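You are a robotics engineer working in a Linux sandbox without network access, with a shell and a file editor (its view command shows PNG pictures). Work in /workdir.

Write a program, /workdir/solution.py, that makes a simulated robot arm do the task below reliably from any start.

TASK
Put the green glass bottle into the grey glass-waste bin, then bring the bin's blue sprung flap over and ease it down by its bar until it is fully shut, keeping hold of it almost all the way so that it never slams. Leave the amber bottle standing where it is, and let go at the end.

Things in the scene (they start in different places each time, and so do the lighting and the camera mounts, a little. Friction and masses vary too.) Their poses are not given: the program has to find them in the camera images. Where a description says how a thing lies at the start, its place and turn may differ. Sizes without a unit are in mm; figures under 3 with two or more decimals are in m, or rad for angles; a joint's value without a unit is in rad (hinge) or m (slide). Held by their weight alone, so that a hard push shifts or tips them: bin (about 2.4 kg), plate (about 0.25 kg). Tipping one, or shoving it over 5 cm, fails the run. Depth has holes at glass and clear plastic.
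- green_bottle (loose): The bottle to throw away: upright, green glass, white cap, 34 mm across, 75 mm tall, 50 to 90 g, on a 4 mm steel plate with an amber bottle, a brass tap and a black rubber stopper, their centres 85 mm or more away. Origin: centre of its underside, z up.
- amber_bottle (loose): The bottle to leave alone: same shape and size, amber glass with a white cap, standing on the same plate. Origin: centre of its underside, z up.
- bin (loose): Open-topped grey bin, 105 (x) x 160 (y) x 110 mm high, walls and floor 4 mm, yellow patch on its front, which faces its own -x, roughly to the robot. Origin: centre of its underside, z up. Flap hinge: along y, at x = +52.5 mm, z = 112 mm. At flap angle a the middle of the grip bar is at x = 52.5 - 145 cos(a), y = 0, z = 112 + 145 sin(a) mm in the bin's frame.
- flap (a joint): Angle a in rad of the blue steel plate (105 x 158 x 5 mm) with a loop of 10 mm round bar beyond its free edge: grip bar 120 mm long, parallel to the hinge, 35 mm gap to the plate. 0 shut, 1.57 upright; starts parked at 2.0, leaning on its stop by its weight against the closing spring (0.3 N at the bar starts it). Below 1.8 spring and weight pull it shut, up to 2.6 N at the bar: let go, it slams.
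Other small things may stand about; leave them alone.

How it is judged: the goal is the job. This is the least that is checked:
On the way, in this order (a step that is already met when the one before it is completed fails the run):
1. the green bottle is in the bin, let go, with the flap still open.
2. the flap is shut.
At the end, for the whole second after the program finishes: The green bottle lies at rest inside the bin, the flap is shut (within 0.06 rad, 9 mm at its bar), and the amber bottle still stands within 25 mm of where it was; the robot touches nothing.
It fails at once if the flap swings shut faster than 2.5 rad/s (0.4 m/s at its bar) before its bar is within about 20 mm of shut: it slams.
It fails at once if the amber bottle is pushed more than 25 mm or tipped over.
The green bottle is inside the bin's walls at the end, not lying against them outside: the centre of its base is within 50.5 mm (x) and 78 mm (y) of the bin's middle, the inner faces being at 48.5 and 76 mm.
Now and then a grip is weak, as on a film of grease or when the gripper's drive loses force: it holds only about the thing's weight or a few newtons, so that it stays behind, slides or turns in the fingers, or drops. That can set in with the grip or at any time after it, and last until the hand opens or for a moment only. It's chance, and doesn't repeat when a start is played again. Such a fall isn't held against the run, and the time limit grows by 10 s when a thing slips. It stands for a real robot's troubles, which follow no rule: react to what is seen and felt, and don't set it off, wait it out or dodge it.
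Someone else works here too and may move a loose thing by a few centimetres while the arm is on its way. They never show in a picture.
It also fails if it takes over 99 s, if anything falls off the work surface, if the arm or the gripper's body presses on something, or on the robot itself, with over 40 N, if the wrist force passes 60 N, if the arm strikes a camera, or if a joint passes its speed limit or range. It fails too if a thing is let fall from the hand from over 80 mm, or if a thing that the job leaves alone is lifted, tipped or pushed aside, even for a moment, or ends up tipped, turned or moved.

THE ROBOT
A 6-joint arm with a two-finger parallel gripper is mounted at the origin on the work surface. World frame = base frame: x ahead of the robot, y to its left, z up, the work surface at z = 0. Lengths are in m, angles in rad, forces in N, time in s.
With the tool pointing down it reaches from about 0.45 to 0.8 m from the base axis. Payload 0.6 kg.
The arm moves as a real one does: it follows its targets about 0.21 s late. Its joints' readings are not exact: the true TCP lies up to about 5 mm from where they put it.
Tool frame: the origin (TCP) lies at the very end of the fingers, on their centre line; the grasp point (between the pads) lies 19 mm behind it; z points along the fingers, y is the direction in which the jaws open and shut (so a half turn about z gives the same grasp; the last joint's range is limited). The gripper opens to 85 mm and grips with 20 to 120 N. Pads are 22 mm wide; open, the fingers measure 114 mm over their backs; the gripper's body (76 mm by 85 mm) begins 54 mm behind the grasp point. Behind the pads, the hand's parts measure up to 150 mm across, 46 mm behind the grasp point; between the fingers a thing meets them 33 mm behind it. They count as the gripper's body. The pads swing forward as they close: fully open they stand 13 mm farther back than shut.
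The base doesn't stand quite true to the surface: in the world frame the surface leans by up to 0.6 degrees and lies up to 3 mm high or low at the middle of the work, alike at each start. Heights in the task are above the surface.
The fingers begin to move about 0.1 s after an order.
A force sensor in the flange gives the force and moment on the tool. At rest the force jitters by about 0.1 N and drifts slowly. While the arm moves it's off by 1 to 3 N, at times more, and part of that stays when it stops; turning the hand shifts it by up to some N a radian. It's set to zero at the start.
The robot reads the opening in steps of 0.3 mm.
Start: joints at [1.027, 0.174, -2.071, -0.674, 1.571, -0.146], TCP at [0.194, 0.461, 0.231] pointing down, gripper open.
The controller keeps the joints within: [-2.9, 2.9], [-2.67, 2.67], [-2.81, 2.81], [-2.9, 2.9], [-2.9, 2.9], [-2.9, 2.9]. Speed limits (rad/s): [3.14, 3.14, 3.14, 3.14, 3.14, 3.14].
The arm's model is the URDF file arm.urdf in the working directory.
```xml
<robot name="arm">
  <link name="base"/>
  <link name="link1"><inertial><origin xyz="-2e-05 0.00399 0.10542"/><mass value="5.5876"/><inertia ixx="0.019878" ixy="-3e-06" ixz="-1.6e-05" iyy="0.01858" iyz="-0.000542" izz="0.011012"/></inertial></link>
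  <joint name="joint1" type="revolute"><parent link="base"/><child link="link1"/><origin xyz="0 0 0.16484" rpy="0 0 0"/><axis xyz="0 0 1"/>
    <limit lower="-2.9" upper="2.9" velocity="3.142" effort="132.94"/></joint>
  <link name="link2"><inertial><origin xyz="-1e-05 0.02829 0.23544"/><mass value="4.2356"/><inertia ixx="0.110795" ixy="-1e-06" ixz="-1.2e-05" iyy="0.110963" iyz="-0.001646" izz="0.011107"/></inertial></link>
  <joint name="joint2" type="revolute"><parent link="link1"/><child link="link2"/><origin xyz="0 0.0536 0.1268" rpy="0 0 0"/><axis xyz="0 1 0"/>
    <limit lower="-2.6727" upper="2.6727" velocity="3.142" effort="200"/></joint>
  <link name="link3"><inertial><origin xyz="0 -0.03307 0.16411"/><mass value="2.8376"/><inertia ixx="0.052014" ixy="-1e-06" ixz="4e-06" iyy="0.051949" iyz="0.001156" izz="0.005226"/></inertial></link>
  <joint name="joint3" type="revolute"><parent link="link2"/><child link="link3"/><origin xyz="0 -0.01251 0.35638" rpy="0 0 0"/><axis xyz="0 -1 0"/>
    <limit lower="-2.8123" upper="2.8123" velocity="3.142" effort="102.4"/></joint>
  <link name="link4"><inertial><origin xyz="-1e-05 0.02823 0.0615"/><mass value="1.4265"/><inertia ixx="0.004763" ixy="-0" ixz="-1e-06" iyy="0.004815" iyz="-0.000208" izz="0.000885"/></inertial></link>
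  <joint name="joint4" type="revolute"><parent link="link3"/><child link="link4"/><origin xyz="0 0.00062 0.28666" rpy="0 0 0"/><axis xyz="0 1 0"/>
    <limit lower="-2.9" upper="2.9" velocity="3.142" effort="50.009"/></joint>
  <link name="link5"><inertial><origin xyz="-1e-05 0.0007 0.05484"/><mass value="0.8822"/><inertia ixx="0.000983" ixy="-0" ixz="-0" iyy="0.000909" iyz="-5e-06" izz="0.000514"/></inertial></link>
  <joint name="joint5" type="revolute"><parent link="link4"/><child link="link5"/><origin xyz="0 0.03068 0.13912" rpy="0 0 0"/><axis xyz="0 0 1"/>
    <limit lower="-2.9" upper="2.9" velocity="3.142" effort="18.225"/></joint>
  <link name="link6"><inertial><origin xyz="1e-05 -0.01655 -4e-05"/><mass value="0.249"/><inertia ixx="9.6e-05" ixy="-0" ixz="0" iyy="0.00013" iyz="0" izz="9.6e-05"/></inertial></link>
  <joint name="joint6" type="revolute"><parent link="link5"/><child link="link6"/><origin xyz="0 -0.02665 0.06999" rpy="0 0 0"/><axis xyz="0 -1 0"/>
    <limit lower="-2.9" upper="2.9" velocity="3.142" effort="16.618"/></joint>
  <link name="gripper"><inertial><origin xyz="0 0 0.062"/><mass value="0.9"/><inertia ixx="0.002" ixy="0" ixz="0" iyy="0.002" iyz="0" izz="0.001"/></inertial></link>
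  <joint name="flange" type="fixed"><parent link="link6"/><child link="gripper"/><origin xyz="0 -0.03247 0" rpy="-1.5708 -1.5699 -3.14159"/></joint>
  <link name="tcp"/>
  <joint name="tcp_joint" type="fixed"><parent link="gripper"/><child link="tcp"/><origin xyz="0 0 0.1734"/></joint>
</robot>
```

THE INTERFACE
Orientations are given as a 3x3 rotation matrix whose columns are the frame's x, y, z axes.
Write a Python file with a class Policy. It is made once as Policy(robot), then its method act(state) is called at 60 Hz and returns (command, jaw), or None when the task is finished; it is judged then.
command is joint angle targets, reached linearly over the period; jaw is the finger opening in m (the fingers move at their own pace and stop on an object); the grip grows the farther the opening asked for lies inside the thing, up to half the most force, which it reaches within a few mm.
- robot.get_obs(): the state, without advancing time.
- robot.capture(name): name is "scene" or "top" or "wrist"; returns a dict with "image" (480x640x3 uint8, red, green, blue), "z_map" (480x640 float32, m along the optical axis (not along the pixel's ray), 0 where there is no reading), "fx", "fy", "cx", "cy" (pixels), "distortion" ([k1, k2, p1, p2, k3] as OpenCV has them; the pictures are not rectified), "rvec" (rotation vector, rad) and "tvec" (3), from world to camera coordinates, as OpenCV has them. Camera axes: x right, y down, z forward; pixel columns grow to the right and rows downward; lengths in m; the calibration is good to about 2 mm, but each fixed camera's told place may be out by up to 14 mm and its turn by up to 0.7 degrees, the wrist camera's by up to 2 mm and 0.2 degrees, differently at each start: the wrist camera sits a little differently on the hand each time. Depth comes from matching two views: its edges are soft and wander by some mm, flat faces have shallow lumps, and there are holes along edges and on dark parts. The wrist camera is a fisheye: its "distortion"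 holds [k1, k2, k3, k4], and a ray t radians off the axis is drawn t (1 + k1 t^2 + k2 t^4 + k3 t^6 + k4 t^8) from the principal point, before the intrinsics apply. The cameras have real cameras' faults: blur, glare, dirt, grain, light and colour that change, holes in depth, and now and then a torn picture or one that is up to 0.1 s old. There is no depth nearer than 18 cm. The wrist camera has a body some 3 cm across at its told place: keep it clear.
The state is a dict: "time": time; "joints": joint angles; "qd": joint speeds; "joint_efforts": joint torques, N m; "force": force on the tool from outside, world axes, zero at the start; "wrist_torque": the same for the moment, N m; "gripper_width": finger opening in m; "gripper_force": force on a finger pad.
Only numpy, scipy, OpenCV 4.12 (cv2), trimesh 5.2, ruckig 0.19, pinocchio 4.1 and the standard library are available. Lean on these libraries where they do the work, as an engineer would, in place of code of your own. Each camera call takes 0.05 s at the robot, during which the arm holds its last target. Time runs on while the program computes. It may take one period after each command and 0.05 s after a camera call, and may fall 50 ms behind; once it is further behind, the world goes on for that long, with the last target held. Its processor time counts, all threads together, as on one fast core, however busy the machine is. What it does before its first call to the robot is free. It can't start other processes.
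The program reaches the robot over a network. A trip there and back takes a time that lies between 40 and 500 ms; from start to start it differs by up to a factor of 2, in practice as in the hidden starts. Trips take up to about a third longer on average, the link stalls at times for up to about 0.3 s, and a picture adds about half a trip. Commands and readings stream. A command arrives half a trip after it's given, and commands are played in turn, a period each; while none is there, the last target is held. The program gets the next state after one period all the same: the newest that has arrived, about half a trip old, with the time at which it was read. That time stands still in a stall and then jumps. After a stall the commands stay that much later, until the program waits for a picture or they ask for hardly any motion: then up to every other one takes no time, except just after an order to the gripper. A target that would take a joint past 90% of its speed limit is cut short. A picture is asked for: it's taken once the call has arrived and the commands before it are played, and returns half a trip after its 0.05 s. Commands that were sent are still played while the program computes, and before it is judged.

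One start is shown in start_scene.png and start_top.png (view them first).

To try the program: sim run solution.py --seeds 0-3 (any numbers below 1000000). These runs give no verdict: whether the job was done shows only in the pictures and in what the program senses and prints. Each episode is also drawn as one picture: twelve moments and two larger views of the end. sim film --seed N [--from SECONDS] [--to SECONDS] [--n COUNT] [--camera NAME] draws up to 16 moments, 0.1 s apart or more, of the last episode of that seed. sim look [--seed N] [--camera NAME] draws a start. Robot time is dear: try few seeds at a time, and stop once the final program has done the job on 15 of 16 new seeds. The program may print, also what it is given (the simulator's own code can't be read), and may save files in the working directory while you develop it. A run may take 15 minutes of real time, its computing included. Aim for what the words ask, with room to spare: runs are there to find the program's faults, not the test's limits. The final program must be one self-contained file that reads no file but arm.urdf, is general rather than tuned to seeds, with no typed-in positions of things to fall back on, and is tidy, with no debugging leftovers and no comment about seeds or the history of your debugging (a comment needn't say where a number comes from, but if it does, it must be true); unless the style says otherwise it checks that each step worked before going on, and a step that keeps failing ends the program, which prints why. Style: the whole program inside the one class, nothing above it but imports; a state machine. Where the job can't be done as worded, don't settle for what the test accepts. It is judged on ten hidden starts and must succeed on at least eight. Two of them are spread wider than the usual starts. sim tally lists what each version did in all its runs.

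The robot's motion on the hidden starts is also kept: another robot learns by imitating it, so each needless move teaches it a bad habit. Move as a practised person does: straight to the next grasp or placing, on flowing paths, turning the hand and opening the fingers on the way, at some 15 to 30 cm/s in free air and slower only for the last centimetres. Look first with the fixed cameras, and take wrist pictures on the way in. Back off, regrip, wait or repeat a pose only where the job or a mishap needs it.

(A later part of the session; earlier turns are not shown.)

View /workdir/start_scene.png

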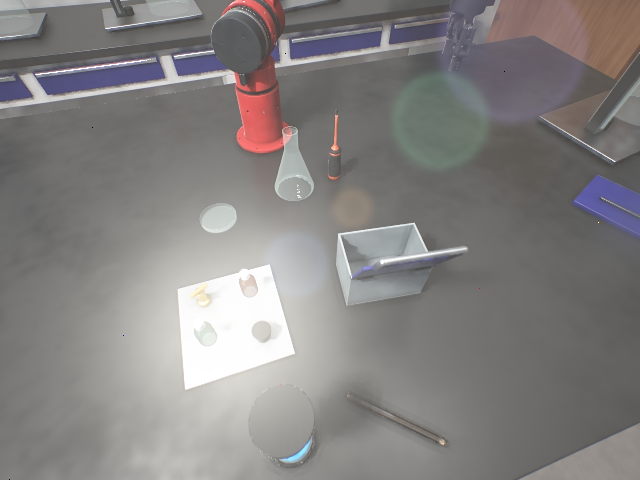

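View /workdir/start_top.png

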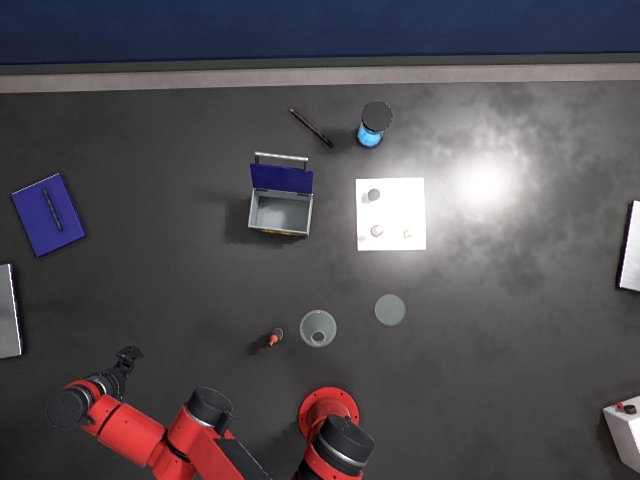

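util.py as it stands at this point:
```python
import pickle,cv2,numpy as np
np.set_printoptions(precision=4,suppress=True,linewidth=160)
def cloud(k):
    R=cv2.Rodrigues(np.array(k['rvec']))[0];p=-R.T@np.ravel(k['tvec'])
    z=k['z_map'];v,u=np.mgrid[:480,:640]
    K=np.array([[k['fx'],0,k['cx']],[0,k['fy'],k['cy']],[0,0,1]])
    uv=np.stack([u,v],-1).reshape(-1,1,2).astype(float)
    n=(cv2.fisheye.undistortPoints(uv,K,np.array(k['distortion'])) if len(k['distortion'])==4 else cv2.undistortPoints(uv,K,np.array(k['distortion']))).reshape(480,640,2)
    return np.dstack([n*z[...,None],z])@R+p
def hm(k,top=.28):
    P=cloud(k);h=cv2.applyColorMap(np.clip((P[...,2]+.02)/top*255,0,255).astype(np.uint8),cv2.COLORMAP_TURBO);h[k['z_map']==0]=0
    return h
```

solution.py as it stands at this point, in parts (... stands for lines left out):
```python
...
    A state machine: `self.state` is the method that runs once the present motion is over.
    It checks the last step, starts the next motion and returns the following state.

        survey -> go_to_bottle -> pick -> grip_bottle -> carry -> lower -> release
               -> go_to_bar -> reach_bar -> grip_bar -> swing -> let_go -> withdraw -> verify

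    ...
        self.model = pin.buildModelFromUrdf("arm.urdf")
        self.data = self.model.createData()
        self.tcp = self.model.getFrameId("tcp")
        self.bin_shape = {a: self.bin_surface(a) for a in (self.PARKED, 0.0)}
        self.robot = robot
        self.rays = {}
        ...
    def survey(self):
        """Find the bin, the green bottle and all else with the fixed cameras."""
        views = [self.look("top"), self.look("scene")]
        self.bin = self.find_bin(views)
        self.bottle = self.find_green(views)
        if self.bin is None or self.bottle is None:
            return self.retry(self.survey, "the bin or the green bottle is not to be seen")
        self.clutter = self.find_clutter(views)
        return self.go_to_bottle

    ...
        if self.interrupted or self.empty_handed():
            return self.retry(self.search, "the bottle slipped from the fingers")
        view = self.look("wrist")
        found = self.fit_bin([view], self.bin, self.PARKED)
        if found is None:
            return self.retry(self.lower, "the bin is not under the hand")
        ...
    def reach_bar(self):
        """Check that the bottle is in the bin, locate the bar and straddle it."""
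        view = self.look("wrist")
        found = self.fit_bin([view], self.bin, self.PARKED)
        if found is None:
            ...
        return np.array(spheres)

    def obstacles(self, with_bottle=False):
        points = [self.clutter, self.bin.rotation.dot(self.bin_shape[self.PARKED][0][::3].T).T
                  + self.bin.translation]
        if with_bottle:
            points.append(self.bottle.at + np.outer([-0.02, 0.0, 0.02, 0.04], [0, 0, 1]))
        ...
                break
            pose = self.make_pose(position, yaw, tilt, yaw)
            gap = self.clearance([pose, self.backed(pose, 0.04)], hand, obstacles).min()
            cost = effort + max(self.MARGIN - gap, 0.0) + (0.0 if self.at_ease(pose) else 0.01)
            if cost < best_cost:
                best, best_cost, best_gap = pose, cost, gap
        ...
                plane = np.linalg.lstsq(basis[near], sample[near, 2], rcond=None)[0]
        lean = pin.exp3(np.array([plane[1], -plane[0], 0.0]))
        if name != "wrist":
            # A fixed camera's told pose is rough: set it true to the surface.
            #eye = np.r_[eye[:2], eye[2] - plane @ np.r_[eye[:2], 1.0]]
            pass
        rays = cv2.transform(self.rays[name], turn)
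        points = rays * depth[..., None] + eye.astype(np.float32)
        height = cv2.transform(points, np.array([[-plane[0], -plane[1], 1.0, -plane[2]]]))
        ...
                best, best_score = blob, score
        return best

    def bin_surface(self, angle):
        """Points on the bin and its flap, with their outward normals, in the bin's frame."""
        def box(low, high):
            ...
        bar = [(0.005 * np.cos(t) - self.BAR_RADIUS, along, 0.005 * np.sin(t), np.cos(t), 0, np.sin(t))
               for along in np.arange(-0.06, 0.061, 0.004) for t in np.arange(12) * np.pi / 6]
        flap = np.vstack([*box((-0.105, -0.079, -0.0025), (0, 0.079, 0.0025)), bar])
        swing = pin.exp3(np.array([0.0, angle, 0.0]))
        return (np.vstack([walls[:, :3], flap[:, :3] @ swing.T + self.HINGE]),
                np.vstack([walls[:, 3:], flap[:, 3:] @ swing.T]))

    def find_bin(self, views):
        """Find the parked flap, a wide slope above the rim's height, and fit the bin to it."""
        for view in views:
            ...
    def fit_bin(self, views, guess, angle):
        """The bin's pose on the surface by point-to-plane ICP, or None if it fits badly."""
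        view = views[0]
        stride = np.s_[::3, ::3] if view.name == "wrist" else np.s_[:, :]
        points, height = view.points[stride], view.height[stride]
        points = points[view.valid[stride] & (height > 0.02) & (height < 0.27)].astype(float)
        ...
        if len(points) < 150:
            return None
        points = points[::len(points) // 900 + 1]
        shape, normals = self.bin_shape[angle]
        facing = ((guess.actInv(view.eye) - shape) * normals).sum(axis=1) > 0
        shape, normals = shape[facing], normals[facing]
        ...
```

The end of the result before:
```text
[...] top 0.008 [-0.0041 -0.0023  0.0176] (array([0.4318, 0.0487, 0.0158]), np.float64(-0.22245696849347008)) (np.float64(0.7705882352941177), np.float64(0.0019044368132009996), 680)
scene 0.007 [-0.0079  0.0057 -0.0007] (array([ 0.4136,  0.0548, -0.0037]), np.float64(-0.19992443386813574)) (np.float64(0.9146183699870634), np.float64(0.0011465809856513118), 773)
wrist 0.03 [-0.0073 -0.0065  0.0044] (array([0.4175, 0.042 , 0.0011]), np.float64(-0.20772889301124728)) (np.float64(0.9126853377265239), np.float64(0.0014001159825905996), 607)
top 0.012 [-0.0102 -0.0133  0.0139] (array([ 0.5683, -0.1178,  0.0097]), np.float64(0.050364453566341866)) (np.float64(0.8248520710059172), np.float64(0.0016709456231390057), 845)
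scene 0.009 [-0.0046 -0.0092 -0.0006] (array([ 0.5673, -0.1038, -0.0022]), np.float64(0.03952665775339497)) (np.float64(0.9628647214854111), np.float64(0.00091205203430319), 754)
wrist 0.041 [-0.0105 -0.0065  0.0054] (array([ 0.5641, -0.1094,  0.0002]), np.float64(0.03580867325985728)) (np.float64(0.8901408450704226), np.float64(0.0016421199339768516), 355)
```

```bash
cd /workdir; python - <<'E'
s=open('solution.py').read()
def rep(a,b):
    global s
    assert s.count(a)==1,a
    s=s.replace(a,b)
i=s.index("            # A fixed camera's told");j=s.index("        rays = cv2.transform")
s=s[:i]+"""            # A fixed camera's told place is rough: take its height from the surface.
            error = plane @ np.r_[sample[:, :2].mean(axis=0), 1.0]
            eye[2] -= error
            plane[2] -= error
"""+s[j:]
rep("""        self.bin = self.find_bin(views)
        self.bottle = self.find_green(views)
        if self.bin is None or self.bottle is None:
            return self.retry(self.survey, "the bin or the green bottle is not to be seen")
""","""        bins = [(view, found) for view in views if (found := self.find_bin(view)) is not None]
        if not bins:
            return self.retry(self.survey, "the bin is not to be seen")
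        middle = np.mean([found.translation for _, found in bins], axis=0)
        for view, found in bins:
            # The cameras' told places disagree a little: meet halfway.
            shift = (middle - found.translation) * [1, 1, 0]
            view.eye += shift
            view.points += shift.astype(np.float32)
        self.bin = pin.SE3(bins[-1][1].rotation, middle)
        self.bottle = self.find_green(views)
        if self.bottle is None:
            return self.retry(self.survey, "the green bottle is not to be seen")
""")
i=s.index("    def find_bin");j=s.index("        stride = np")
s=s[:i]+'''    def find_bin(self, view):
        """Find the parked flap, a wide slope above the rim's height, and fit the bin to it."""
        band = view.valid & (view.height > 0.125) & (view.height < 0.205)
        band &= self.in_work_area(view.points)
        _, labels, boxes, _ = cv2.connectedComponentsWithStats(band.astype(np.uint8))
        for label in np.flatnonzero(boxes[1:, 4] > 120) + 1:
            points = view.points[labels == label].astype(float)
            spread, axes = np.linalg.eigh(np.cov(points[:, :2].T))
            if not 0.032 < np.sqrt(spread[1]) < 0.06:
                continue
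            ahead = axes[:, 0] * np.sign(axes[0, 0])
            middle = points.mean(axis=0)
            behind = self.HINGE[0] - (middle[2] - self.HINGE[2]) / np.tan(self.PARKED)
            guess = pin.SE3(pin.rpy.rpyToMatrix(0.0, 0.0, np.arctan2(ahead[1], ahead[0])),
                            np.r_[middle[:2] - behind * ahead, 0.0])
            found = self.fit_bin(view, guess)
            if found is not None:
                return found
        return None

    def fit_bin(self, view, guess):
        """The open bin's pose on the surface by point-to-plane ICP, or None if it fits badly."""
'''+s[j:]
s=s.replace("self.fit_bin([view], self.bin, self.PARKED)","self.fit_bin(view, self.bin)")
rep("self.bin_shape[angle]","self.bin_points, self.bin_normals")
rep("self.bin_shape = {a: self.bin_surface(a) for a in (self.PARKED, 0.0)}","self.bin_points, self.bin_normals = self.bin_surface()")
rep("def bin_surface(self, angle):","def bin_surface(self):")
rep("pin.exp3(np.array([0.0, angle, 0.0]))","pin.exp3(np.array([0.0, self.PARKED, 0.0]))")
rep("""self.bin.rotation.dot(self.bin_shape[self.PARKED][0][::3].T).T
                  + self.bin.translation]""","self.bin_points[::5] @ self.bin.rotation.T + self.bin.translation]")
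rep("cost = effort + max(self.MARGIN - gap, 0.0)","cost = effort + max(0.012 - gap, 0.0)")
open('solution.py','w').write(s)
E
cat > devtail.py <<'E'


import pickle, os, time
_P = Policy
class Policy(_P):
    def __init__(s, robot):
        class R:
            def capture(_, n):
                k = robot.capture(n); s.shots.append((s.cur, n, k, dict(s.obs), s.pose.copy(), None if s.bin is None else s.bin.homogeneous.copy())); return k
        s.shots=[]; s.log=[]; s.cur=''; s.last=None
        super().__init__(R())
        for n in 'survey go_to_bottle pick grip_bottle carry lower release go_to_bar reach_bar grip_bar swing let_go withdraw verify back_off_bar search locate step_aside'.split():
            if hasattr(s,n): setattr(s,n,s.wrap(n,getattr(s,n)))
        s.state=s.survey
    def wrap(s,n,f):
        def g():
            s.cur=n; t=time.process_time(); r=f(); o=s.obs
            np.set_printoptions(precision=4,suppress=True,linewidth=200)
            x=''
            if n in('survey','pick','locate') and s.bottle is not None: x+=f' bottle {s.bottle.at} {s.bottle.pose} g={s.bottle.green:.3f}'
            if n in('survey','lower','reach_bar') and s.bin is not None: x+=f' bin {s.bin.translation} {s.bin_heading():.3f} {np.array(getattr(s,"fit_info",0))}'
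            if n in('go_to_bottle','pick'): x+=f' grasp {s.grasp}'
            if n=='lower': x+=f' slid {getattr(s,"slid",0)}'
            if n=='verify': x+=f' lid {getattr(s,"lid",None)}'
            print(f"{o['time']:.2f} {n} cpu={time.process_time()-t:.2f} w={o['gripper_width']*1e3:.1f} gf={o['gripper_force']:.0f} F={np.round(o['force'],1)}{x}")
            return r
        return g
    def act(s, st):
        try: r = super().act(st)
        except Exception:
            import traceback; print(traceback.format_exc()); r=None
        if r is not None: s.log.append((s.cur, dict(st), s.q.copy(), np.array(r[0]), r[1], s.pose.copy()))
        if r is None or len(s.log)%120==0:
            s.dump(r is None)
        return r
    def dump(s,final):
        if not hasattr(s,'tag'):
            s.tag='%d'%(int(s.shots[0][2]['image'][::40,::40].astype(int).sum())); print('tag',s.tag)
        if final: pickle.dump(dict(log=s.log,shots=s.shots),open(f'data/r_{s.tag}.pkl','wb'))
E
cat > run.sh <<'E'
cat solution.py devtail.py > dev.py
sim run dev.py --seeds $1 | tee out.txt
python - <<'P'
import re,os
for m in re.finditer(r'seed (\d+):.*?tag (\d+)',open('out.txt').read(),re.S):
    f=f'data/r_{m[2]}.pkl'
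    if os.path.exists(f): os.replace(f,f'data/run{m[1]}.pkl')
P
E
bash run.sh 3
```

```text
seed 3: ran (23.19 s, 0.09 s of it while the program computed)
  peaks (forces smoothed over 0.04 s; joint_speed as a share of its limit): {'wrist_N': 5.62, 'joint_speed': 0.48}; upsets: ['bin was moved 25 mm at 3.7 s']
  printed:
    0.00 survey cpu=0.18 w=85.4 gf=0 F=[0. 0. 0.] bottle [0.4934 0.1453 0.0236] None g=0.019 bin [ 0.5684 -0.1172  0.0013] 0.052 [  0.8215   0.0017 846.    ]
    0.00 go_to_bottle cpu=0.01 w=85.4 gf=0 F=[0. 0. 0.] grasp [ 0.4934  0.1453  0.037  -1.59   -0.      0.    ]
    tag 73909
    3.58 pick cpu=0.08 w=62.1 gf=0 F=[-2.  -1.5  0.6] bottle [0.489  0.1595 0.0293] standing g=0.044 grasp [ 0.489   0.1595  0.0373 -0.39   -0.     -0.    ]
    6.32 grip_bottle cpu=0.00 w=62.1 gf=0 F=[-0.6 -1.1 -1.2]
    7.12 carry cpu=0.00 w=30.9 gf=60 F=[-0.2 -2.   2.2]
    9.87 lower cpu=0.03 w=30.9 gf=60 F=[-1.6 -0.5 -0.7] bin [ 0.5536 -0.0798  0.0011] 0.039 [  0.9569   0.0006 696.    ] slid 0
    12.22 release cpu=0.00 w=30.9 gf=60 F=[-2.5 -1.1 -0.8]
    12.73 go_to_bar cpu=0.00 w=40.5 gf=0 F=[-1.9 -0.8 -0.4]
    14.93 reach_bar cpu=0.03 w=48.0 gf=0 F=[-2.3 -2.2  0.3] bin [ 0.5513 -0.0797  0.0012] 0.042 [  0.8889   0.0008 468.    ]
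    16.54 grip_bar cpu=0.00 w=48.0 gf=0 F=[-1.3 -2.2 -0.6]
    17.32 swing cpu=0.00 w=8.9 gf=24 F=[ 0.3 -1.7  0.6]
    19.95 let_go cpu=0.00 w=8.9 gf=24 F=[-4.  -0.3 -1. ]
    20.38 withdraw cpu=0.00 w=19.9 gf=0 F=[-1.3 -1.4 -0.6]
    Done: the green bottle is in the bin and the flap is shut.
    21.32 verify cpu=0.02 w=26.1 gf=0 F=[-0.9 -1.2 -1.6] lid -0.0011172128372945785
seed 3 drawn, picture: /workdir/pics/film_5_3.png
1 run
```

View /workdir/pics/film_5_3.png

```bash
cd /workdir; cat > shots.py <<'E'
from util import *
import sys
d=pickle.load(open(f'data/run{sys.argv[1]}.pkl','rb'))
w=[s for s in d['shots'] if s[1]=='wrist' or len(sys.argv)>2][:8]
cols=[np.vstack([s[2]['image'][...,::-1],hm(s[2])]) for s in w]
while len(cols)%4: cols.append(cols[0]*0)
im=np.vstack([np.hstack(cols[i:i+4]) for i in range(0,len(cols),4)])
cv2.imwrite('m.png',im)
E
python shots.py 3; python -c "import matplotlib" ; python - <<'E'
from util import *
import pinocchio as pin
from solution import Policy
p=Policy(None)
L=pickle.load(open('data/run3.pkl','rb'))['log']
for i in range(0,len(L),12):
    c,st,q,cmd,j,pose=L[i]
    print(i,c,round(st['time'],2),(st['joints']-cmd)*1e3,np.round((p.pose_of(np.array(st['joints']))-pose)[:3]*1e3,1),np.round(st['force'],1),round(st['gripper_width']*1e3,1),np.round(st['joint_efforts'][1:4],1))
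E
```

View /workdir/m.png

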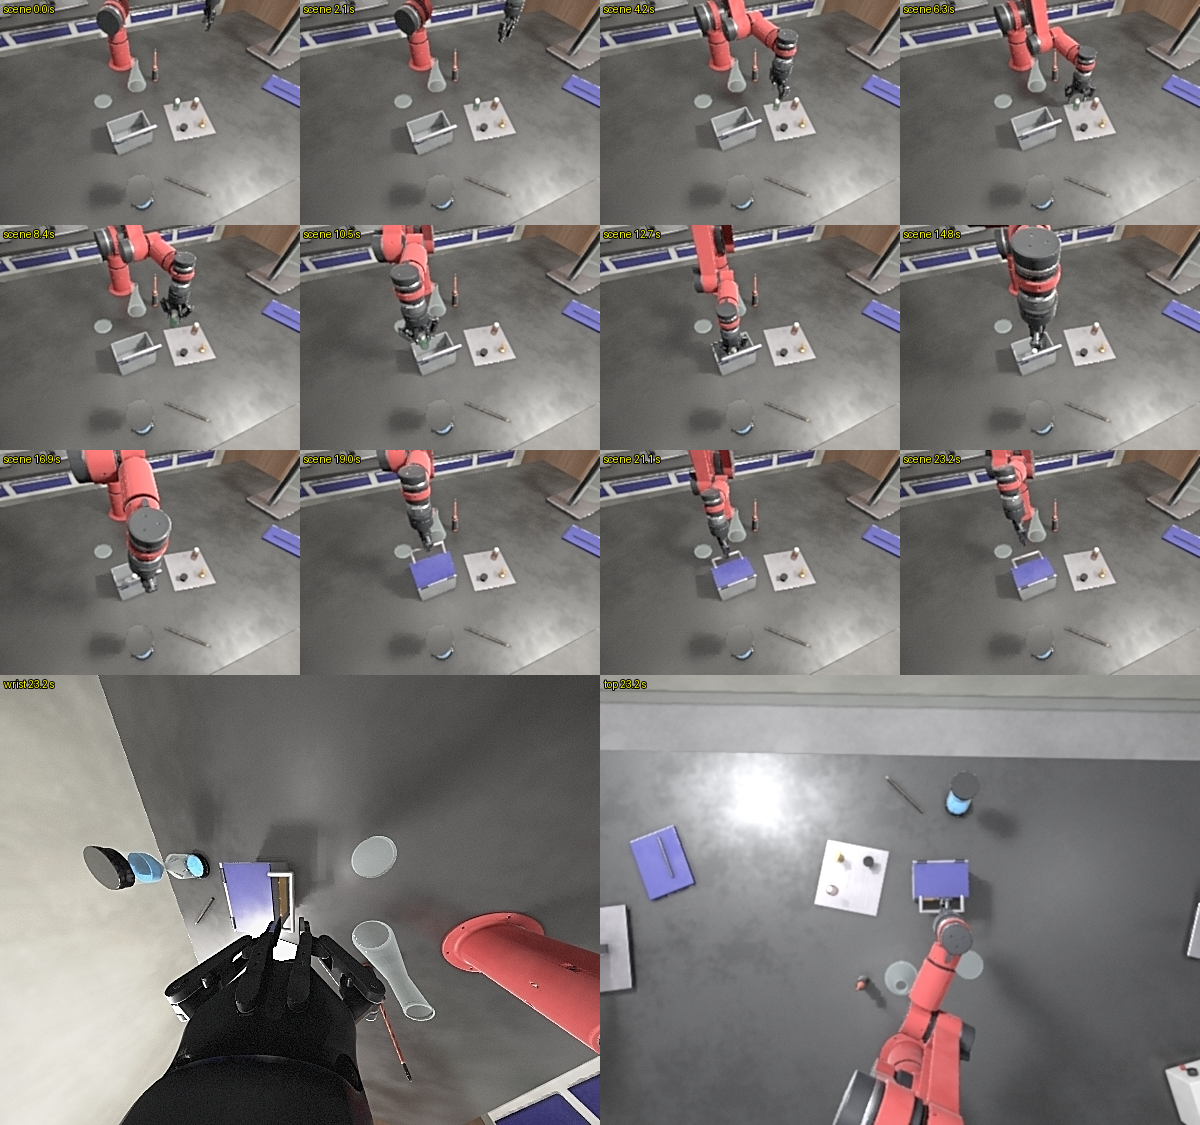

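```text
0 go_to_bottle 0.0 [0. 0. 0. 0. 0. 0.] [-0.  0.  0.] [0. 0. 0.] 85.4 [-24.2  15.9  -4.7]
12 go_to_bottle 0.99 [ 14.6131   4.7358   6.2274   1.7441   0.1751 -30.3759] [-5.7  4.5 -0. ] [ 0.  -0.4 -0.2] 85.4 [-24.4  15.9  -4.7]
24 go_to_bottle 1.16 [  75.3889   17.4164   23.515     7.3818    0.9723 -157.903 ] [-30.   21.5   0.1] [-0.  -0.1 -0.2] 85.4 [-24.4  14.2  -4.3]
36 go_to_bottle 1.42 [ 155.2308   21.9253   31.5802   15.2046    2.0531 -324.8331] [-62.9  41.9  -0.3] [-0.1  0.4 -0.4] 62.1 [-24.8  14.2  -5.2]
48 go_to_bottle 1.62 [ 202.5659   11.0166   24.6696   20.3573    2.714  -426.9387] [-81.9  54.8   1. ] [-0.9  0.2  0.5] 62.1 [-23.6  14.5  -5.5]
60 go_to_bottle 1.81 [ 220.3315   -5.5675   12.7145   25.4475    2.0467 -468.4472] [-87.7  62.    2.8] [ 0.5 -1.  -1.2] 62.1 [-22.9  14.6  -5.5]
72 go_to_bottle 2.01 [ 222.2578  -21.1937    3.7628   32.0967    1.4254 -474.903 ] [-86.   66.9   5.2] [-0.5  0.6 -0.7] 62.1 [-22.1  14.6  -5.5]
84 go_to_bottle 2.18 [ 232.0096  -37.7222   -0.4975   42.2607    0.8068 -496.731 ] [-86.2  75.3   9.2] [ 0.1 -0.7 -0.9] 62.1 [-16.6  14.3  -5.4]
96 go_to_bottle 2.42 [ 216.3695  -50.237    -2.4546   52.5753    0.1392 -463.5464] [-76.2  76.3  12.5] [-0.6 -1.9  2. ] 62.1 [-17.3  14.3  -5.5]
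108 go_to_bottle 2.58 [ 228.4093  -68.3544   -1.4304   71.938    -0.4133 -489.3406] [-75.9  86.2  17.9] [ 0.6 -1.7 -2.1] 62.1 [-17.5  14.8  -5.5]
120 go_to_bottle 2.81 [ 214.9278  -86.8758    2.5961   94.6818   -1.11   -460.324 ] [-66.1  87.1  24.2] [ 0.2 -1.5 -0.8] 62.1 [-17.9  15.5  -5.6]
132 go_to_bottle 3.0 [ 212.425  -122.2011   12.9781  139.9184   -1.9518 -454.7937] [-59.8  91.3  36.9] [-1.2 -1.7 -1.2] 62.1 [-18.2  14.8  -5.6]
144 go_to_bottle 3.19 [ 185.5978 -178.0184   32.8051  214.0551   -2.758  -399.1607] [-47.8  83.4  57.5] [-1.1 -2.5 -1.5] 62.1 [-19.7  13.2  -5.6]
156 go_to_bottle 3.36 [ 132.25   -196.2161   42.0535  239.6089   -2.1009 -282.8955] [-32.2  60.8  64.9] [-0.9 -3.3 -0.9] 62.1 [-17.7  12.6  -5.7]
168 go_to_bottle 3.56 [  59.1436 -136.0052   31.938   167.634    -1.562  -128.1936] [-13.2  27.8  45.7] [-1.6 -1.4  0.5] 62.1 [-18.4  11.6  -5.7]
180 pick 4.24 [-0.8521 -4.0268  1.2352  4.3586 -0.1271 52.879 ] [ 0.4 -0.4  1.6] [-1.1 -1.6 -0.2] 62.1 [-23.6  10.5  -5.5]
192 pick 4.42 [ -6.1299 -11.0855   2.7432  13.3452  -0.061  258.0149] [ 1.  -3.   3.8] [-1.6 -1.9 -0.1] 62.1 [-23.4  10.4  -5.5]
204 pick 4.62 [-11.6938 -18.5607   4.4008  22.493   -0.0208 453.4493] [ 1.9 -5.7  6.2] [-1.1 -1.6 -0.3] 62.1 [-22.9  10.3  -5.5]
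216 pick 4.85 [-14.292  -22.9088   5.0946  27.7399  -0.0312 521.8281] [ 2.2 -7.   7.6] [-1.2 -1.3 -1.6] 62.1 [-23.3  10.2  -5.5]
228 pick 5.04 [-15.2505 -30.2093   6.2896  36.2028  -0.0176 560.8256] [ 2.4 -7.5  9.9] [-0.3 -1.9 -0.7] 62.1 [-23.3  10.1  -5.6]
240 pick 5.23 [-14.8879 -44.1727   8.2805  52.0497  -0.043  548.0701] [ 2.4 -7.3 14.3] [-0.7 -3.2  0. ] 62.1 [-23.4  10.   -5.6]
252 pick 5.44 [-10.6977 -61.1813   9.9338  70.5615  -0.0196 378.5208] [ 1.9 -5.2 19.6] [ 0.  -2.   0.6] 62.1 [-23.2   9.8  -5.6]
264 pick 5.64 [ -5.4383 -87.9569  10.9803  98.1154  -0.0086 168.6887] [ 1.2 -2.6 27.8] [ 0.1 -2.2  0. ] 62.1 [-23.5   9.5  -5.6]
276 pick 5.85 [  -2.1698 -141.1536    9.1579  148.9044    0.0165   39.8467] [ 0.9 -1.  43.6] [-0.3 -1.6 -0.3] 62.1 [-22.8   9.   -5.6]
288 pick 6.03 [  -1.0488 -139.4453    4.3373  142.438    -0.0233    8.4833] [ 0.8 -0.4 42.6] [-0.7 -1.5 -0.3] 62.1 [-21.7   8.6  -5.7]
300 pick 6.23 [ -0.4498 -99.3112  -0.7391  97.7772  -0.0088   1.239 ] [ 0.7 -0.1 30. ] [-1.1 -1.8  0.3] 62.1 [-24.8   7.9  -5.5]
312 grip_bottle 6.42 [ -0.4707 -46.1135  -1.462   46.7536  -0.0203   0.2352] [-0.1 -0.3 13.3] [ 0.2 -1.4 -1. ] 62.1 [-30.5   7.6  -5.5]
324 grip_bottle 6.62 [ -0.0685 -18.6313  -0.9712  17.1756  -0.0156   0.0393] [ 0.2 -0.   5.7] [ 0.1 -0.7  0.1] 62.1 [-26.7   8.2  -5.4]
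336 grip_bottle 6.83 [-0.0027 -3.1569 -0.8945  3.0106 -0.0255 -0.0114] [-0.4 -0.1  0.8] [-0.7 -1.5 -0.5] 51.4 [-27.5   9.3  -5.5]
348 grip_bottle 6.96 [ 0.0755 -1.3012 -0.334   0.4359 -0.2357 -0.0338] [ 0.1 -0.   0.5] [-2.8 -2.8  7.1] 32.6 [-26.7   9.   -5.4]
360 carry 7.21 [ 0.0189  6.9729  1.1648 -8.2886 -0.031  -0.0018] [ 0.7  0.1 -1.5] [-0.6 -2.   3.7] 30.9 [-24.7   7.8  -4.7]
372 carry 7.45 [  0.0038  96.3965   3.3717 -95.7466  -0.0229   0.0156] [  0.8   0.1 -28.2] [-1.  -2.1  5.4] 30.9 [-24.    7.4  -4.3]
384 carry 7.62 [  19.7171  234.0272  -21.3328 -258.1098   -0.0169  -87.2023] [ -4.7   9.4 -72.3] [-1.1 -2.3  5.3] 30.9 [-30.9   7.1  -3.3]
396 carry 7.85 [  67.9605  277.1302  -71.4503 -342.4197    0.1427 -301.0852] [-20.1  32.4 -94.4] [-0.5 -3.  -1.6] 30.9 [-41.3   7.9  -4. ]
408 carry 8.03 [ 120.5767  211.6044 -113.3523 -318.8258    0.3283 -524.4045] [-32.5  59.1 -82.5] [-0.8 -1.9 -1.7] 30.9 [-32.3  12.7  -4.3]
420 carry 8.22 [ 150.5771  118.5706 -125.3886 -241.3254    0.2789 -654.6804] [-36.2  76.4 -58.1] [-1.1 -1.1 -0.8] 30.9 [-26.1  13.4  -4.4]
432 carry 8.45 [ 153.5886   47.6883 -114.6331 -159.2458    0.204  -669.8989] [-33.1  81.  -36.7] [-0.3 -2.  -0.8] 30.9 [-26.7  14.6  -4.5]
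444 carry 8.64 [ 158.5324   13.692  -108.0389 -117.6133    0.1846 -692.0849] [-29.9  86.5 -26.1] [-1.  -0.8 -1.2] 30.9 [-27.8  15.4  -4.4]
456 carry 8.82 [ 166.5332   -8.2483 -104.5002  -91.3742    0.1651 -727.1076] [-26.5  93.6 -19.1] [-1.1 -1.6 -1.8] 30.9 [-28.5  16.   -4.4]
468 carry 9.0 [ 170.4195  -26.1705  -98.2538  -66.684     0.154  -743.6939] [-21.7  98.3 -12.3] [ 0.1 -2.5 -1.4] 30.9 [-29.   16.4  -4.4]
480 carry 9.19 [ 159.0872  -40.0757  -84.078   -40.5839    0.1682 -693.2375] [-15.3  93.7  -4.2] [-1.2 -1.6 -0.1] 30.9 [-23.2  16.4  -4.3]
492 carry 9.41 [ 124.9149  -43.7276  -59.8641  -12.023     0.1351 -542.8506] [-9.  75.   2.1] [-2.6 -1.4 -0.5] 30.9 [-24.4  16.9  -4.4]
504 carry 9.63 [  76.6102  -39.7508  -30.9041   13.1563    0.1002 -332.6462] [-4.6 46.8  6.9] [-2.5 -0.6 -0.6] 30.9 [-25.3  16.9  -4.5]
516 carry 9.83 [  36.5545  -26.0219  -13.5275   17.2945    0.101  -157.9005] [-3.  22.8  5.6] [-2.1 -1.2 -0.9] 30.9 [-25.8  16.8  -4.9]
528 lower 10.5 [ -6.9975   4.3394  13.5477  10.0664   0.1398 -10.3846] [ 2.1 -4.9  1.1] [-2.4 -0.4 -0.7] 30.9 [-26.7  17.   -5.7]
540 lower 10.64 [-43.5197  22.0739  81.1397  59.4363   0.1468 -54.9096] [ 13.8 -30.    8.6] [-2.3 -0.4 -1.4] 30.9 [-26.7  17.   -5.7]
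552 lower 10.92 [-47.9859  -9.6889 103.897  112.443   -0.0679 -57.0806] [ 15.3 -33.   24. ] [-1.7 -2.1 -0.9] 30.9 [-34.2  12.   -5.7]
564 lower 11.08 [-31.0697 -39.1109  81.6772 121.0742  -0.0413 -37.5042] [  9.9 -21.1  29.2] [-1.3 -0.8 -1.9] 30.9 [-32.3  12.5  -6. ]
576 lower 11.32 [  -4.4195 -101.6866   48.1666  148.87      0.223    -7.061 ] [ 1.9 -3.  43.6] [-2.6 -0.4 -1.6] 30.9 [-25.   14.6  -5.5]
588 lower 11.47 [  -1.1611 -171.3836   50.1426  221.4934    0.1701   -1.6619] [ 0.5 -0.8 67. ] [-2.4 -0.4 -1.6] 30.9 [-25.6  13.4  -5.7]
600 lower 11.71 [  -0.4102 -203.2242   39.0429  239.4553    0.024    -0.1467] [ 1.  -0.5 76.2] [-1.9  0.   0.1] 30.9 [-21.7  11.8  -5.9]
612 lower 11.9 [  -0.3604 -169.2193   20.1332  188.0297    0.0436    0.0054] [ 0.9 -0.4 61.1] [-0.9 -0.5 -0.4] 30.9 [-25.1  11.4  -5.8]
624 lower 12.07 [  -0.4151 -128.358     6.8528  135.4496    0.0431    0.0299] [ 0.7 -0.4 44.8] [-1.4 -1.4 -2. ] 30.9 [-29.7  10.9  -5.7]
636 release 12.31 [ -0.4084 -59.3852   1.0379  61.5222  -0.0094   0.0473] [ 0.3 -0.3 20.3] [-2.2 -0.5 -1.2] 30.9 [-31.5   9.9  -5.7]
648 release 12.49 [ -0.1366 -27.5982   0.5465  26.5968   0.0217   0.0395] [ 0.8 -0.3  9.9] [-1.1 -0.4 -1. ] 30.9 [-29.2   8.9  -5.6]
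660 release 12.68 [-0.0273 -5.8004  0.0721  6.4779  0.008   0.0511] [-0.  -0.   1.9] [-1.7 -0.7 -1.3] 32.6 [-31.4   9.1  -5.7]
672 go_to_bar 12.91 [  0.0348  16.5736   1.1826 -16.4863   0.0266   0.0439] [ 0.4 -0.1 -5.3] [-1.8 -0.3 -0.4] 48.0 [-29.1   8.6  -5.6]
684 go_to_bar 13.07 [   0.0369  117.2144   -1.8724 -119.9785   -0.0813    0.0553] [  0.3  -0.1 -40.3] [-2.1 -0.6 -0.7] 48.0 [-28.9   8.2  -5.5]
696 go_to_bar 13.28 [  -0.4022  261.1783  -37.3392 -298.3696    0.2495    5.985 ] [ -0.8   0.1 -95.2] [-2.3 -1.4 -1. ] 48.0 [-38.7   8.7  -4.2]
708 go_to_bar 13.51 [  -6.2244  310.1725 -144.412  -466.8481    4.8173   95.2986] [  -9.1    0.1 -130.7] [-0.8  0.1 -1.8] 48.0 [-42.1  12.2  -3.7]
720 go_to_bar 13.7 [ -18.4597  224.9173 -306.588  -575.0002   14.2904  292.0173] [ -25.9   -0.3 -134.7] [-2.5 -0.7 -1.2] 48.0 [-35.3  14.8  -3.8]
732 go_to_bar 13.85 [ -32.698    85.5054 -480.4535 -651.4103   25.0606  540.8917] [ -47.    -1.2 -125.3] [-2.4 -2.3 -1.4] 48.0 [-29.4  17.3  -3.8]
744 go_to_bar 14.12 [ -38.7941 -108.5946 -551.6715 -553.9576   28.9649  687.0712] [-59.4  -2.2 -77. ] [-4.2 -0.3 -0.6] 48.0 [-24.9  19.5  -4. ]
756 go_to_bar 14.3 [ -40.678  -217.0295 -611.4823 -519.849    29.3864  770.3256] [-66.7  -3.2 -48.8] [-1.6  0.1 -0.2] 48.0 [-20.4  20.6  -4.1]
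768 go_to_bar 14.52 [ -33.5055 -250.2815 -557.4712 -417.6505   23.29    678.2447] [-58.7  -3.5 -20.1] [-2.3 -0.7  0. ] 48.0 [-24.7  21.   -3.9]
780 go_to_bar 14.72 [ -23.7706 -217.7533 -431.9487 -295.4997   16.0449  506.8988] [-43.9  -2.9  -1.7] [-2.9 -1.6  0.5] 48.0 [-30.1  20.2  -4. ]
792 go_to_bar 14.89 [ -14.0023 -142.2142 -259.4381 -164.3359    9.3465  306.9028] [-26.8  -1.8   5.9] [-1.8 -2.3  0.2] 48.0 [-33.7  20.   -4. ]
804 reach_bar 15.68 [0.0192 1.8544 8.4979 7.1971 0.146  1.3188] [ 0.3 -0.   1.4] [-0.7 -1.6 -0.3] 48.0 [-37.9  20.3  -3.9]
816 reach_bar 15.92 [  1.7194  29.9753 134.2955 104.612    1.1725   4.7139] [ 8.1 -0.1 22.6] [-0.7 -1.9 -0.3] 48.0 [-37.7  20.2  -3.9]
828 reach_bar 16.06 [  3.8138  41.9514 244.4161 202.8774   1.6339   6.5978] [14.5  0.1 47.6] [-0.9 -2.1 -0.2] 48.0 [-41.3  16.4  -5.3]
840 reach_bar 16.27 [  4.2714  32.0412 218.2454 185.7601   1.2647   5.1482] [13.5  0.5 45.5] [-0.6 -1.6  1. ] 48.0 [-43.1  14.1  -5.5]
852 reach_bar 16.5 [  3.4119  11.1257 104.6999  96.7306   0.5773   2.25  ] [ 6.5  1.2 23.4] [-1.6 -1.9 -0.5] 48.0 [-43.   19.2  -5. ]
864 grip_bar 16.72 [ 2.0014  3.7354 39.0385 37.7031  0.2484  0.8393] [2.3 0.9 8.7] [-0.7 -2.4 -0.1] 48.0 [-43.1  17.8  -5.2]
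876 grip_bar 16.88 [ 0.8613  0.9701 17.3244 15.7912  0.0624  0.3799] [1.4 0.3 4.5] [-0.9 -1.2 -0.8] 48.0 [-42.   17.3  -5. ]
888 grip_bar 17.08 [ 0.1552  0.2994  2.9135  2.7863 -0.0008  0.0576] [0.2 0.1 0.7] [-0.6 -1.5 -0.1] 32.2 [-42.6  17.4  -5.1]
900 grip_bar 17.3 [ 0.0262 -0.157   0.9865  0.0039  0.0579  0.1156] [ 0.3 -0.   0.5] [-0.  -1.6  0.6] 8.9 [-41.9  16.8  -5. ]
912 swing 17.45 [ 3.2114 31.3085 53.9176 32.974  -2.0329  3.8349] [ 7.   0.2 -2.4] [ 0.1 -1.5  0.8] 8.9 [-41.7  16.5  -4.8]
924 swing 17.68 [ 16.5601 145.2508 250.6739 160.545  -10.2872  19.1969] [ 34.    1.3 -10.4] [ 0.3 -1.5  1.6] 8.9 [-40.8  16.2  -4.6]
936 swing 17.92 [ 31.9571 238.2621 424.9633 283.0024 -19.6354  35.7753] [ 61.2   2.4 -11.2] [ 1.9 -1.3  2.2] 8.9 [-48.   11.5  -4.8]
948 swing 18.11 [ 42.2253 250.4809 483.5304 346.822  -25.0671  46.017 ] [73.7  3.  -0.4] [ 1.1 -2.7 -1.4] 8.9 [-41.8  13.5  -4.6]
960 swing 18.32 [ 47.6873 204.1064 464.8398 374.0613 -28.9807  50.5364] [72.9  2.9 16.1] [ 1.9 -0.6  0.2] 8.9 [-35.3  14.6  -4.8]
972 swing 18.48 [ 55.8584 159.5839 480.1153 442.4113 -35.9947  57.757 ] [74.4  2.9 32.5] [-1.2 -0.6  2.1] 8.9 [-32.1  14.7  -5. ]
984 swing 18.69 [ 56.7323  62.9107 430.5208 482.9992 -40.1406  56.931 ] [63.6  2.4 47.2] [-0.1 -1.3 -2.8] 8.9 [-27.8  14.3  -5.3]
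996 swing 18.92 [ 53.6813 -58.2129 364.5563 528.6082 -43.3315  51.8123] [49.6  1.8 58. ] [-2.2 -1.   2.6] 8.9 [-23.8  13.5  -5.5]
1008 swing 19.12 [  48.3382 -183.1114  297.1904  581.2143  -45.8141   44.6665] [36.1  1.1 64.5] [-0.7 -1.8 -1.7] 8.9 [-16.2  13.1  -5.9]
1020 swing 19.31 [  35.3362 -229.4451  196.3366  502.9832  -38.7902   30.9339] [21.9  0.4 56.5] [-3.4 -1.2 -0.1] 8.9 [-13.2  12.3  -6.2]
1032 swing 19.5 [  22.4077 -223.3821  109.0106  389.6091  -30.2361   18.4063] [10.6 -0.3 43.2] [-4.  -1.4 -0.9] 8.9 [-19.8  12.   -5.7]
1044 swing 19.71 [  12.9921 -172.9421   55.6009  263.0322  -19.6499    9.7957] [ 5.6 -0.6 31.1] [-0.9 -1.  -1.6] 8.9 [-20.4   7.9  -5.6]
1056 swing 19.92 [  6.5556 -99.6433  26.2413 139.9682 -10.5926   4.4283] [ 3.6 -0.8 18.4] [-3.8 -0.7 -0.6] 8.9 [-18.9   6.4  -6.1]
1068 let_go 20.09 [  2.2829 -38.2549  11.2592  50.4503  -3.7381   1.407 ] [ 2.7 -0.9  8. ] [-2.4 -0.7 -1.8] 8.9 [-26.6   5.6  -5.4]
1080 let_go 20.27 [  0.5838 -10.9539   5.8658  11.3245  -0.6885   0.24  ] [ 2.6 -0.9  3.7] [ 0.2 -1.8 -1.6] 8.9 [-23.5   3.6  -5.3]
1092 withdraw 20.48 [  0.5249  12.5324   4.1639 -11.1435  -1.0932   0.654 ] [ 1.5 -0.6 -2. ] [-1.  -1.8 -0.7] 26.1 [-21.7   3.7  -5.6]
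1104 withdraw 20.71 [   5.5366  136.5353   15.8825 -121.9808   -1.3829    5.5319] [  6.1  -0.  -28.4] [-0.8 -2.2 -0.3] 26.1 [-21.5   3.7  -5.6]
1116 withdraw 20.82 [  11.8466  289.4093   16.0729 -274.7557   -2.3754   11.7763] [ 12.3   0.4 -59.8] [-1.  -1.7 -0.7] 26.1 [-22.7   3.7  -5.5]
1128 withdraw 21.1 [  13.5731  328.0229    1.2753 -324.8121   -2.5312   13.3326] [ 13.1   0.7 -68.4] [-1.3 -1.7 -0.8] 26.1 [-35.    4.2  -3.9]
1140 withdraw 21.28 [   9.1029  215.9634   -7.7182 -223.0021   -1.7367    8.9062] [  8.9   0.4 -44.7] [-1.5 -1.1 -0.6] 26.1 [-27.8   6.   -4.1]
Traceback (most recent call last):
  File "<string>", line 1, in <module>
    import matplotlib
ModuleNotFoundError: No module named 'matplotlib'
```

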